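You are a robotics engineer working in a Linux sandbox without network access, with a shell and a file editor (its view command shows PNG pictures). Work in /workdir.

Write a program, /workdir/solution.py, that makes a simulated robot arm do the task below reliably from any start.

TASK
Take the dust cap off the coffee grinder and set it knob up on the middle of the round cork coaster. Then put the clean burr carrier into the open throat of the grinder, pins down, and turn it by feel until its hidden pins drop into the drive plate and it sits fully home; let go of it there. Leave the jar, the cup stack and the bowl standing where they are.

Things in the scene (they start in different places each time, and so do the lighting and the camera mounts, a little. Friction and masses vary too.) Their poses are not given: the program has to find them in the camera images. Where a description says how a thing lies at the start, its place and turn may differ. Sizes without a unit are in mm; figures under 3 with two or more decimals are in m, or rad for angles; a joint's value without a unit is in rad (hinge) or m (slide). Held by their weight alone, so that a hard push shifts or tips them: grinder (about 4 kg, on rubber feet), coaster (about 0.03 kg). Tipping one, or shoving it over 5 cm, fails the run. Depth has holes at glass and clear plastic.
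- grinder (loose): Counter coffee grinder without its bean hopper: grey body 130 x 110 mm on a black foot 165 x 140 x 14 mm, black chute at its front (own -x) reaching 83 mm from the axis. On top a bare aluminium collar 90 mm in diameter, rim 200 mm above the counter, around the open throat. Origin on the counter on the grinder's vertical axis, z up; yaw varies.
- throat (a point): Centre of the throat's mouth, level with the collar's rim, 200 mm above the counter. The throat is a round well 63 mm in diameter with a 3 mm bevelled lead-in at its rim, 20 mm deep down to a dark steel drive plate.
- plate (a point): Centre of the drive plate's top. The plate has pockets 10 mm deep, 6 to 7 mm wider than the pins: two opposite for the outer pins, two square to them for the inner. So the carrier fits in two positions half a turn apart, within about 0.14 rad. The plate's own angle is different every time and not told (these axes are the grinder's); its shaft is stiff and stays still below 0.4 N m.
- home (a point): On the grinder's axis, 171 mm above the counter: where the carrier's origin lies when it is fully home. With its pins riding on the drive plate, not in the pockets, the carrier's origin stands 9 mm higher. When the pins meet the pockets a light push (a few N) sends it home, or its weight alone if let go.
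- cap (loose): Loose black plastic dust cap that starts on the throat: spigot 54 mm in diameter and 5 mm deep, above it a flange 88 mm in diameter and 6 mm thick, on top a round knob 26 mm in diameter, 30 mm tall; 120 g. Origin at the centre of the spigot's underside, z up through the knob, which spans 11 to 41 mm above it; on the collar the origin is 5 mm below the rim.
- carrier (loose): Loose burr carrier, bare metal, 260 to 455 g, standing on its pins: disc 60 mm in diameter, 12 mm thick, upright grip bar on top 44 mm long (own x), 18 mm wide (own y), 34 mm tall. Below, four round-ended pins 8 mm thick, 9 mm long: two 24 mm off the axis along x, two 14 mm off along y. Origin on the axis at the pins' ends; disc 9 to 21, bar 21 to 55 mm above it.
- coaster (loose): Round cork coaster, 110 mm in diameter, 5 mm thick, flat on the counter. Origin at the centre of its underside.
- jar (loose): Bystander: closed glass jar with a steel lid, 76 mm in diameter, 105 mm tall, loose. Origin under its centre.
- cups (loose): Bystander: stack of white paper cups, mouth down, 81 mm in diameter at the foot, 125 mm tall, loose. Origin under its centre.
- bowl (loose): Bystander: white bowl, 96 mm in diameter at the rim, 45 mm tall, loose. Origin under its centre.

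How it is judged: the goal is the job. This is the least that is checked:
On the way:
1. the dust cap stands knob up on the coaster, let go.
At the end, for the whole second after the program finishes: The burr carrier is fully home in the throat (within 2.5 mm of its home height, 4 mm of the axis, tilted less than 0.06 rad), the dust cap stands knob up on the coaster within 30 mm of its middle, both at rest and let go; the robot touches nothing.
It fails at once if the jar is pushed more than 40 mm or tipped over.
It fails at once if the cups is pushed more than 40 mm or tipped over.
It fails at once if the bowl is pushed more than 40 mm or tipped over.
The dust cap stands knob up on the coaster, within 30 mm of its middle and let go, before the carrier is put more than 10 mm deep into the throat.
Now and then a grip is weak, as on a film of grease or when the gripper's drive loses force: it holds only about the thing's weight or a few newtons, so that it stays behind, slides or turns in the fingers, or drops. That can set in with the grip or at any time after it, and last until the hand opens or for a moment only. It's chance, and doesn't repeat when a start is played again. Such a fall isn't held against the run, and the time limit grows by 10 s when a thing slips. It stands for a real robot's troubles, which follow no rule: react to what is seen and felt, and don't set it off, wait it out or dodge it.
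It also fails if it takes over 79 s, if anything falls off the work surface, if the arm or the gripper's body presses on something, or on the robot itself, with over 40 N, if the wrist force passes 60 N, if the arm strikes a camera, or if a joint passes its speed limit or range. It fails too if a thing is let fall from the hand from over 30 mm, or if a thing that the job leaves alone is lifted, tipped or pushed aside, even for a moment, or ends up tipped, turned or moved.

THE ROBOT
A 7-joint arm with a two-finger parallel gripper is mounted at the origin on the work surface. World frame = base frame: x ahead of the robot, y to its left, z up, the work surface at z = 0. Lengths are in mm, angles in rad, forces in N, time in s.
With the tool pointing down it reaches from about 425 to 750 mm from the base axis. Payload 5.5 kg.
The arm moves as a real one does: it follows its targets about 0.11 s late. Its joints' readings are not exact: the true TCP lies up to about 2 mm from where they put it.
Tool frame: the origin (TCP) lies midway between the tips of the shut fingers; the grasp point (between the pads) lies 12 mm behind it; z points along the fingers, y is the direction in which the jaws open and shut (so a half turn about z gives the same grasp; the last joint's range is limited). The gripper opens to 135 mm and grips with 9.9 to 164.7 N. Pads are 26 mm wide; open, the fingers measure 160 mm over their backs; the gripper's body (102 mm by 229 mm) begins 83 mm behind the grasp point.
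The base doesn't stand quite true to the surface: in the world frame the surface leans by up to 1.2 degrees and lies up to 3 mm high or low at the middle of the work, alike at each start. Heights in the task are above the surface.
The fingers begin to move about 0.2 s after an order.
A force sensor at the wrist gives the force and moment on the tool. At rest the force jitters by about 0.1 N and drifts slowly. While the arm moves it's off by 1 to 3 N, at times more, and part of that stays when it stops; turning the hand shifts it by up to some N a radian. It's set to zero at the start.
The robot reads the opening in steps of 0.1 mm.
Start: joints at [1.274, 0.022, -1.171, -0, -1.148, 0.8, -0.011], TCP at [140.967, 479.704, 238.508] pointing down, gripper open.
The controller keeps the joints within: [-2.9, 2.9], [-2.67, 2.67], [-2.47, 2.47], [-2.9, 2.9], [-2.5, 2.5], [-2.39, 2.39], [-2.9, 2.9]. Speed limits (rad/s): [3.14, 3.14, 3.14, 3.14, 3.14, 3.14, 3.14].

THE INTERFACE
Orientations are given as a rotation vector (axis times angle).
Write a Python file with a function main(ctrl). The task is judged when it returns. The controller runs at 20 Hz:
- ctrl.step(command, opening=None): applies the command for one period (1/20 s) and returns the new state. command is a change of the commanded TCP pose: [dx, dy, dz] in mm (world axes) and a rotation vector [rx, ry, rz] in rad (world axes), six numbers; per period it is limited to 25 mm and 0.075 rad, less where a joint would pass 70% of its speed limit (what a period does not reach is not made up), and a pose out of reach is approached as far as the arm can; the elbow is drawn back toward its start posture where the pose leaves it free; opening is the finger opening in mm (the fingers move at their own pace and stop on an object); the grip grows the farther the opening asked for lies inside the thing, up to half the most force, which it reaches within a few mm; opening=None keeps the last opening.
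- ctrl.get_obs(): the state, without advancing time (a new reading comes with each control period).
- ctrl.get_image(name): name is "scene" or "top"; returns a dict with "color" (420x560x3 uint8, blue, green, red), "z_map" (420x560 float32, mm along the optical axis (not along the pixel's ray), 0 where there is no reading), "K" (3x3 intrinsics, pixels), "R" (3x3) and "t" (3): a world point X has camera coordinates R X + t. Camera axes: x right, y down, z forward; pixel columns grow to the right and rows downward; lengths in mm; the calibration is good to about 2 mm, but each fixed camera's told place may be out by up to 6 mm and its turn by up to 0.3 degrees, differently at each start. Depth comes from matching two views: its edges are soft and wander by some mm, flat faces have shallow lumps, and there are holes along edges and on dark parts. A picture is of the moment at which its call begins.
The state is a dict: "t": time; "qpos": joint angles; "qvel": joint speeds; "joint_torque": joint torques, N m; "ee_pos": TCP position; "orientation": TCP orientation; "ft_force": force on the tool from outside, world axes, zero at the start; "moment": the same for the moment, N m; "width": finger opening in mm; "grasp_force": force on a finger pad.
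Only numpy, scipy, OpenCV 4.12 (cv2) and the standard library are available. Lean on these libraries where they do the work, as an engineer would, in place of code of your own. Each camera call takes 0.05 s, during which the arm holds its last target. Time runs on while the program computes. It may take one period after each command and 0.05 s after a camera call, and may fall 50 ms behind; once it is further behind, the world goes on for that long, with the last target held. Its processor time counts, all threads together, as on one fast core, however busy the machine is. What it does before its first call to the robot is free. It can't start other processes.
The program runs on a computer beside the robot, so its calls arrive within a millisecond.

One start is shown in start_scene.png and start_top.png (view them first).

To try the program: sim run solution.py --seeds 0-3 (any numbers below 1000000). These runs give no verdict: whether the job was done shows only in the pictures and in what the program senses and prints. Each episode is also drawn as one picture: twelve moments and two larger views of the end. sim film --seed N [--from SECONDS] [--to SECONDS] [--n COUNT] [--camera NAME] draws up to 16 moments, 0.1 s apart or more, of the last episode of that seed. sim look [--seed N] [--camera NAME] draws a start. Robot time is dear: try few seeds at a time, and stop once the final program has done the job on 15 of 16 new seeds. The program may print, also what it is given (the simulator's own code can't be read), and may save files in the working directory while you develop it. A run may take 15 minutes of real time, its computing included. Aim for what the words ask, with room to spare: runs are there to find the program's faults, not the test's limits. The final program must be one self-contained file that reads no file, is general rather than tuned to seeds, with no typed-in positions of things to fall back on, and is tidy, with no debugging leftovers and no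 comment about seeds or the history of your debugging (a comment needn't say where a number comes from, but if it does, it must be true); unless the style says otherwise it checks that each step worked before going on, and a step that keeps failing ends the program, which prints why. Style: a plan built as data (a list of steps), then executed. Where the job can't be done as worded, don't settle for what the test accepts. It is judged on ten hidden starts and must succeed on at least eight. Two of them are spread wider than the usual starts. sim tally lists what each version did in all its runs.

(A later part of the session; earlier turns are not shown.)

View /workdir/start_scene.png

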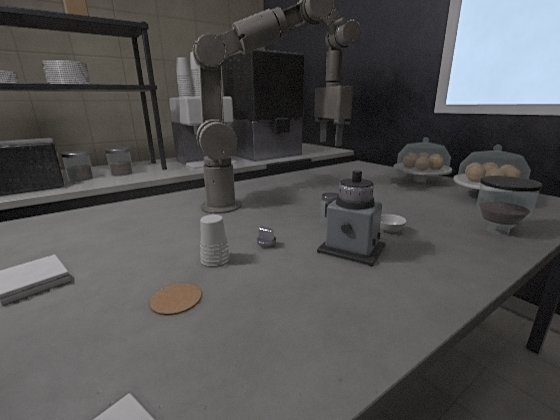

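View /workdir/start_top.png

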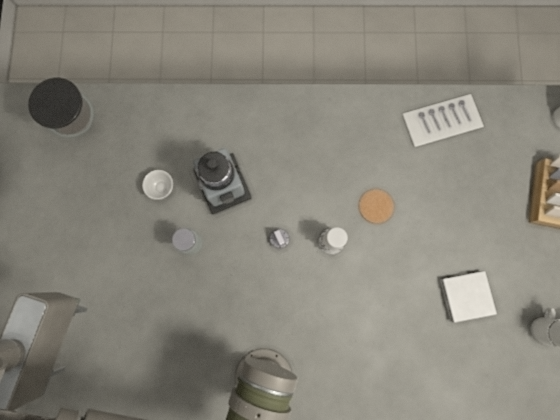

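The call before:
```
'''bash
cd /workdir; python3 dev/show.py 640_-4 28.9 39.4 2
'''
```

```text
28.99 back_o [-109.2 -318.3   21.4] [-0.3 -0.5  5.4] F [-0.6  0.6  7.4] Mz 0.03 w 37.9 g 4 q7 0.34
29.09 back_o [-109.2 -318.3   21.4] [-0.3 -0.5  6.6] F [-0.8  0.6  7.1] Mz 0.02 w 37.9 g 4 q7 0.34
29.19 back_o [-109.1 -318.4   21.5] [-0.4 -0.3  1.4] F [ 0.9 -0.5  0.8] Mz 0.02 w 37.9 g 0 q7 0.34
29.29 set_fi [-109.1 -318.3   21.5] [-0.4 -0.4  1.4] F [ 0.5 -0.1  0.7] Mz 0.02 w 37.9 g 0 q7 0.34
29.39 set_fi [-109.1 -318.3   21.5] [-0.4 -0.4  1.4] F [ 0.4 -0.1  0.6] Mz 0.01 w 37.9 g 0 q7 0.34
29.49 set_fi [-109.1 -318.4   21.5] [-0.4 -0.3  1.4] F [ 0.2 -0.5  0.9] Mz 0.02 w 25.5 g 0 q7 0.34
29.59 set_fi [-109.3 -318.1   21.7] [-0.2 -0.6  1.3] F [ 1.4 -0.5 -1.9] Mz 0.02 w 17.7 g 82 q7 0.34
29.69 wait [-109.6 -317.9   21.8] [ 0.1 -0.8  1.1] F [ 0.3  0.2 -4.3] Mz 0.02 w 17.7 g 82 q7 0.34
29.79 move [-109.4 -318.0   22.2] [-0.1 -0.7  3.0] F [ 0.1  0.1 -4.7] Mz 0.02 w 17.7 g 82 q7 0.34
29.89 move [-108.9 -318.4   24.7] [-0.7 -0.4 12.6] F [ 0.3 -0.6 -6.1] Mz 0.02 w 17.7 g 82 q7 0.34
29.99 move [-110.3 -317.5   35.5] [ 0.6 -1.5 23.4] F [-0.4 -0.6 -7.4] Mz 0.02 w 17.7 g 82 q7 0.34
30.09 move [-109.7 -317.8   57.7] [-0.1 -1.3 25.2] F [ 0.4 -0.6 -5.6] Mz 0.02 w 17.7 g 82 q7 0.34
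30.19 move [-109.0 -318.3   82.2] [-1.1 -0.9 24.6] F [-0.0  0.0 -4.7] Mz 0.03 w 17.7 g 82 q7 0.34
30.29 move [-108.9 -318.3  106.4] [-1.3 -1.1 24.4] F [ 0.9  0.6 -5.0] Mz 0.02 w 17.7 g 82 q7 0.34
30.39 move [-108.9 -318.3  130.4] [-1.4 -1.2 24.4] F [-0.0  0.1 -4.9] Mz 0.04 w 17.7 g 82 q7 0.34
30.49 move [-109.0 -318.4  154.3] [-1.5 -1.4 24.4] F [ 0.3 -0.3 -4.5] Mz 0.01 w 17.7 g 82 q7 0.34
30.59 move [-108.9 -318.4  179.5] [-1.7 -1.5 23.2] F [ 0.7  0.4 -5.1] Mz 0.02 w 17.7 g 82 q7 0.34
30.69 move [-108.7 -318.7  206.6] [-2.1 -1.4 20.0] F [-1.4  0.7 -3.6] Mz 0.03 w 17.7 g 82 q7 0.34
30.79 move [-109.3 -318.3  232.1] [-1.6 -1.9 16.1] F [ 0.3 -0.2 -4.0] Mz 0.02 w 17.7 g 82 q7 0.34
30.89 move [-111.3 -317.1  252.6] [ 0.3 -3.1  7.6] F [-0.5  0.4 -2.6] Mz 0.03 w 17.7 g 82 q7 0.34
30.99 move [-111.6 -317.0  264.2] [ 0.6 -3.3 -1.7] F [-0.0 -0.1 -2.0] Mz 0.03 w 17.7 g 82 q7 0.34
31.09 move [-110.8 -317.5  266.0] [ 1.3 -0.5 -3.3] F [ 0.4  0.1 -4.0] Mz 0.01 w 17.7 g 82 q7 0.34
31.19 move [-109.7 -316.5  264.5] [ 8.2 10.2 -1.8] F [-1.4 -2.6 -4.8] Mz 0.04 w 17.7 g 82 q7 0.36
31.29 move [-102.5 -305.9  264.0] [14.4 21.0 -1.0] F [-0.8 -2.8 -4.5] Mz 0.03 w 17.7 g 82 q7 0.42
31.39 move [ -89.7 -285.7  264.1] [15.6 25.4 -0.9] F [-0.1 -0.5 -4.1] Mz 0.02 w 17.7 g 82 q7 0.52
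31.49 move [ -75.7 -261.4  264.3] [14.5 26.4 -0.9] F [ 0.7 -0.4 -4.5] Mz 0.01 w 17.7 g 82 q7 0.64
31.59 move [ -62.7 -236.0  264.6] [13.2 26.9 -0.9] F [ 0.8 -1.2 -5.2] Mz 0.02 w 17.7 g 82 q7 0.77
31.69 move [ -50.8 -210.0  264.8] [11.9 27.3 -0.9] F [ 0.2 -0.2 -4.6] Mz 0.01 w 17.7 g 82 q7 0.89
31.79 move [ -40.1 -183.5  265.0] [10.6 27.8 -0.9] F [ 1.1 -1.0 -4.8] Mz 0.01 w 17.7 g 82 q7 1.01
31.89 move [ -30.7 -156.5  265.2] [ 9.3 28.2 -0.9] F [ 0.7  0.5 -4.8] Mz 0.02 w 17.7 g 82 q7 1.13
31.99 move [ -22.4 -128.9  265.5] [ 8.0 28.5 -0.9] F [ 0.9  0.3 -5.2] Mz 0.02 w 17.7 g 82 q7 1.26
32.09 move [ -15.5 -101.0  265.7] [ 6.6 28.8 -0.9] F [ 0.5 -0.9 -4.4] Mz -0.01 w 17.7 g 82 q7 1.38
32.19 move [ -9.8 -72.7 266.0] [ 5.3 29.1 -0.9] F [ 1.3  1.1 -4.9] Mz 0.01 w 17.7 g 82 q7 1.50
32.29 move [ -5.4 -44.3 266.2] [ 3.7 26.6 -0.9] F [ 1.6  0.7 -4.3] Mz 0.00 w 17.7 g 82 q7 1.62
32.39 move [ -2.6 -19.5 266.4] [ 2.1 16.2 -1.0] F [ 0.6  3.8 -4.5] Mz -0.02 w 17.7 g 82 q7 1.73
32.49 move [ -1.5  -5.1 266.5] [ 1.2  4.7 -1.1] F [ 0.5  2.3 -4.4] Mz -0.02 w 17.7 g 82 q7 1.79
32.59 wait [ -1.2  -0.9 266.5] [ 0.8  0.5 -1.1] F [ 0.1  0.4 -4.3] Mz -0.01 w 17.7 g 82 q7 1.80
32.69 wait [ -0.7  -0.2 266.4] [ 0.3 -0.2 -1.0] F [ 0.5  0.1 -4.4] Mz -0.00 w 17.7 g 82 q7 1.81
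32.79 tare [ -0.4   0.1 266.4] [ 0.0 -0.6 -1.0] F [ 0.5  0.1 -4.4] Mz 0.00 w 17.7 g 82 q7 1.81
32.89 tare [ -0.2   0.5 266.5] [-0.2 -0.9 -1.0] F [ 0.2  0.2 -4.4] Mz -0.00 w 17.7 g 82 q7 1.81
32.99 touch [ -0.0   0.4 266.5] [-0.4 -0.8 -2.9] F [-0.0 -0.3  0.2] Mz -0.00 w 17.7 g 82 q7 1.81
33.09 touch [ -0.2  -0.1 266.2] [-0.2 -0.3 -6.0] F [-0.2 -0.0  1.9] Mz -0.00 w 17.7 g 82 q7 1.81
33.19 touch [ -1.8   0.0 261.4] [ 1.5 -0.4 -4.7] F [-0.7 -0.5 -0.3] Mz -0.00 w 17.7 g 82 q7 1.81
33.29 touch [ -0.3   0.1 255.4] [ 0.0 -0.4 -2.2] F [ 0.4  0.0 -0.3] Mz -0.01 w 17.7 g 82 q7 1.81
33.39 touch [  0.4   0.1 251.2] [-0.7 -0.5 -1.5] F [ 0.1  0.1 -0.6] Mz -0.00 w 17.7 g 82 q7 1.81
33.49 touch [  1.2   0.2 248.7] [-1.4 -0.5 -2.6] F [ 0.5 -0.1  0.3] Mz 0.00 w 17.7 g 82 q7 1.81
33.59 touch [  0.6   0.2 245.9] [-0.8 -0.5 -3.2] F [-0.3  0.1  0.0] Mz 0.01 w 17.7 g 82 q7 1.81
33.69 touch [  0.3   0.3 242.8] [-0.5 -0.5 -3.6] F [-0.2 -0.4  0.2] Mz -0.01 w 17.7 g 82 q7 1.81
33.79 touch [  0.2   0.3 239.5] [-0.4 -0.5 -3.8] F [-0.0  0.0  0.3] Mz 0.00 w 17.7 g 82 q7 1.81
33.89 touch [  0.1   0.3 236.0] [-0.3 -0.5 -3.9] F [-0.6 -0.5  0.1] Mz -0.00 w 17.7 g 82 q7 1.81
33.99 touch [  0.1   0.3 232.6] [-0.2 -0.5 -3.9] F [ 0.4 -0.3 -0.3] Mz -0.01 w 17.7 g 82 q7 1.81
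34.09 touch [  0.0  -0.3 229.1] [-0.2  0.1 -3.9] F [0.6 0.0 0.4] Mz 0.00 w 17.7 g 82 q7 1.81
34.19 yield_ [  0.0  -0.3 225.6] [-0.1  0.2 -2.8] F [ 0.1 -0.1 -0.4] Mz 0.00 w 17.7 g 82 q7 1.81
34.29 yield_ [ -0.0  -0.3 223.3] [-0.1  0.2 -1.7] F [ 0.5 -0.3 -0.0] Mz -0.01 w 17.7 g 82 q7 1.81
34.39 yield_ [  0.0  -0.3 222.1] [-0.1  0.2 -1.7] F [ 0.1  0.0 -0.2] Mz -0.00 w 17.7 g 82 q7 1.81
34.49 yield_ [  0.1  -0.3 221.0] [-0.2  0.2 -1.8] F [ 0.4 -0.1 -0.3] Mz 0.00 w 17.7 g 82 q7 1.81
34.59 yield_ [  0.1  -0.3 219.8] [-0.2  0.2 -1.8] F [ 0.1  0.3 -0.3] Mz -0.00 w 17.7 g 82 q7 1.81
34.69 yield_ [  0.0  -0.3 218.6] [-0.1  0.2 -1.7] F [ 0.1  0.1 -0.6] Mz -0.01 w 17.7 g 82 q7 1.81
34.79 yield_ [  0.1  -0.3 217.3] [-0.1  0.2 -1.7] F [ 0.0 -0.5  0.0] Mz 0.00 w 17.7 g 82 q7 1.81
34.89 yield_ [  0.1  -0.3 216.1] [-0.1  0.2 -1.7] F [-0.1 -0.4 -0.0] Mz -0.01 w 17.7 g 82 q7 1.81
34.99 yield_ [  0.1  -0.3 214.9] [-0.1  0.2 -1.7] F [-0.4  0.0  0.2] Mz -0.00 w 17.7 g 82 q7 1.81
35.09 yield_ [  0.1  -0.3 213.7] [-0.1  0.2 -1.7] F [ 0.0 -0.3 -0.0] Mz -0.01 w 17.7 g 82 q7 1.81
35.19 yield_ [  0.1  -0.3 212.5] [-0.1  0.2 -1.7] F [0.0 0.0 0.1] Mz -0.00 w 17.7 g 82 q7 1.81
35.29 yield_ [  0.1  -0.3 211.3] [-0.1  0.2 -1.7] F [ 0.1 -0.2  0.1] Mz -0.00 w 17.7 g 82 q7 1.81
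35.39 yield_ [  0.1  -0.2 210.2] [-0.1  0.2 -1.7] F [0.0 0.8 1.8] Mz -0.02 w 17.7 g 82 q7 1.81
35.49 yield_ [  0.3   0.2 209.6] [-0.3 -0.2 -0.9] F [0.4 0.9 1.7] Mz 0.01 w 17.7 g 82 q7 1.81
35.59 yield_ [  0.3   0.3 209.6] [-0.3 -0.3 -1.7] F [-0.1  0.8  2.4] Mz -0.02 w 17.7 g 82 q7 1.81
35.69 yield_ [  0.3   0.3 209.2] [-0.3 -0.2 -0.6] F [0.4 2.9 4.4] Mz -0.01 w 17.7 g 82 q7 1.81
35.79 yield_ [  0.3   0.3 209.2] [-0.2  0.1 -0.7] F [0.9 2.9 4.6] Mz 0.01 w 17.7 g 82 q7 1.81
35.89 yield_ [  0.2   0.3 209.2] [-0.1  0.3 -0.7] F [1.5 2.9 4.5] Mz 0.03 w 17.7 g 82 q7 1.81
35.99 yield_ [  0.1   0.5 209.1] [ 0.1  0.4 -0.7] F [1.4 1.6 2.6] Mz 0.00 w 17.7 g 82 q7 1.81
36.09 back_o [ -0.0   0.7 209.1] [0.3 0.1 3.0] F [0.7 0.8 1.1] Mz 0.01 w 17.7 g 82 q7 1.81
36.19 back_o [  0.5   0.8 209.8] [-0.2  0.1  3.5] F [ 0.1 -0.1 -0.3] Mz -0.01 w 17.7 g 82 q7 1.81
36.29 set_fi [  1.5   0.8 211.3] [-1.2  0.1 -0.7] F [-0.6 -0.1 -0.8] Mz -0.01 w 17.7 g 82 q7 1.81
36.39 set_fi [  1.5   0.8 211.3] [-1.3  0.1 -0.8] F [0.4 0.0 0.5] Mz -0.01 w 17.7 g 82 q7 1.81
36.49 set_fi [  1.3   0.8 211.3] [-1.1  0.1 -0.7] F [-4.0  1.8  1.8] Mz 0.01 w 21.1 g 1 q7 1.81
36.59 set_fi [  0.8   0.8 211.9] [-0.6  0.1 -1.3] F [ 0.3 -0.3  4.3] Mz -0.00 w 23.7 g 0 q7 1.81
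36.69 move [  0.8   0.8 212.4] [-0.8 -0.6 -1.0] F [-0.7 -0.2  4.2] Mz 0.01 w 24.0 g 0 q7 1.81
36.79 tare [  0.6   0.8 212.9] [-0.7 -0.8 -1.3] F [ 0.6 -0.2  4.2] Mz 0.01 w 24.0 g 0 q7 1.81
36.89 tare [  0.5   0.8 213.3] [-0.6 -0.8 -1.7] F [ 0.3 -0.5  4.0] Mz 0.01 w 24.0 g 0 q7 1.81
36.99 touch [  0.5   0.7 213.3] [-0.5 -0.8 -2.1] F [ 0.3  0.1 -0.2] Mz 0.00 w 24.0 g 0 q7 1.81
37.09 touch [  0.4   0.8 213.3] [-0.5 -0.8 -2.9] F [ 0.7 -0.0 -0.2] Mz 0.01 w 24.0 g 0 q7 1.81
37.19 touch [  0.3   0.8 213.3] [-0.4 -0.8 -3.7] F [ 0.6 -0.2  0.1] Mz 0.02 w 24.0 g 0 q7 1.81
37.29 touch [  0.2   0.8 213.3] [-0.2 -0.8 -4.5] F [ 0.6 -0.6  0.3] Mz 0.01 w 24.0 g 0 q7 1.81
37.39 touch [  0.0   1.4 213.0] [-0.0 -1.4 -5.0] F [1.1 0.5 1.8] Mz 0.02 w 24.0 g 1 q7 1.81
37.49 touch [ -0.7   1.5 211.0] [ 0.7 -1.5 -3.8] F [ 0.1 -0.2  0.4] Mz 0.01 w 24.0 g 0 q7 1.81
37.59 touch [ -0.4   1.5 208.7] [ 0.4 -1.5 -2.2] F [ 0.3 -0.3  0.6] Mz -0.00 w 24.0 g 0 q7 1.81
37.69 touch [ -0.6   1.5 207.1] [ 0.6 -1.5 -1.5] F [-0.5 -0.2  0.4] Mz 0.00 w 24.0 g 0 q7 1.81
37.79 touch [ -0.4   1.5 205.8] [ 0.4 -1.5 -1.0] F [0.1 0.1 0.5] Mz -0.01 w 24.0 g 0 q7 1.81
37.89 touch [ -0.2   1.4 204.8] [ 0.2 -1.4 -0.7] F [-0.3  0.5  0.7] Mz 0.00 w 24.0 g 0 q7 1.81
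37.99 touch [ -0.1   0.9 203.8] [ 0.1 -0.9 -0.5] F [-0.5 -0.1  0.5] Mz -0.01 w 24.0 g 0 q7 1.81
38.09 touch [  0.1   0.7 202.8] [-0.0 -0.7 -0.4] F [-0.3 -0.1  0.2] Mz 0.00 w 24.0 g 0 q7 1.81
38.19 touch [  0.2   0.6 201.9] [-0.1 -0.6 -0.3] F [-0.2  0.1 -0.1] Mz -0.01 w 24.0 g 0 q7 1.81
38.29 touch [ -0.2   0.6 200.8] [ 0.2 -0.6 -0.0] F [-0.8 -0.1 -0.1] Mz 0.00 w 24.0 g 0 q7 1.81
38.39 touch [ -0.2   0.6 199.9] [ 0.2 -0.6  0.1] F [-0.4  0.2  0.2] Mz 0.00 w 24.0 g 0 q7 1.81
38.49 touch [ -0.1   0.6 199.0] [ 0.1 -0.5  0.2] F [-0.5 -0.4  0.1] Mz 0.00 w 24.0 g 0 q7 1.81
38.59 touch [ -0.0   0.6 198.1] [ 0.1 -0.5  0.3] F [-0.2  0.2  0.4] Mz -0.01 w 24.0 g 0 q7 1.81
38.69 touch [  0.0   0.6 197.2] [ 0.0 -0.5  0.4] F [-0.4  0.2  0.2] Mz 0.00 w 24.0 g 0 q7 1.81
38.79 touch [  0.1   0.6 196.3] [-0.1 -0.5  0.5] F [-0.4  0.5  0.3] Mz 0.01 w 24.0 g 0 q7 1.81
38.89 touch [ -0.0   0.6 195.8] [ 0.1 -0.5  0.2] F [-0.3  0.4  0.2] Mz 0.01 w 24.0 g 0 q7 1.81
38.99 touch [ -0.1   0.6 195.7] [ 0.1 -0.5 -0.5] F [-0.4  0.4  0.4] Mz 0.01 w 24.0 g 0 q7 1.81
39.09 touch [  0.1   0.6 195.4] [-0.0 -0.5 -1.0] F [-1.1  0.4  4.3] Mz 0.01 w 24.0 g 2 q7 1.81
39.19 back_o [  0.1   0.6 195.5] [-0.1 -0.5  3.6] F [-1.0  0.5  1.6] Mz -0.00 w 24.0 g 1 q7 1.81
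39.29 back_o [  0.6   0.6 196.1] [-0.6 -0.5  4.2] F [-0.4 -0.0 -0.8] Mz 0.01 w 24.0 g 0 q7 1.81
39.39 back_o [  1.1   0.6 197.1] [-1.0 -0.5  2.9] F [-1.1  0.1 -0.7] Mz 0.01 w 24.0 g 0 q7 1.81
```

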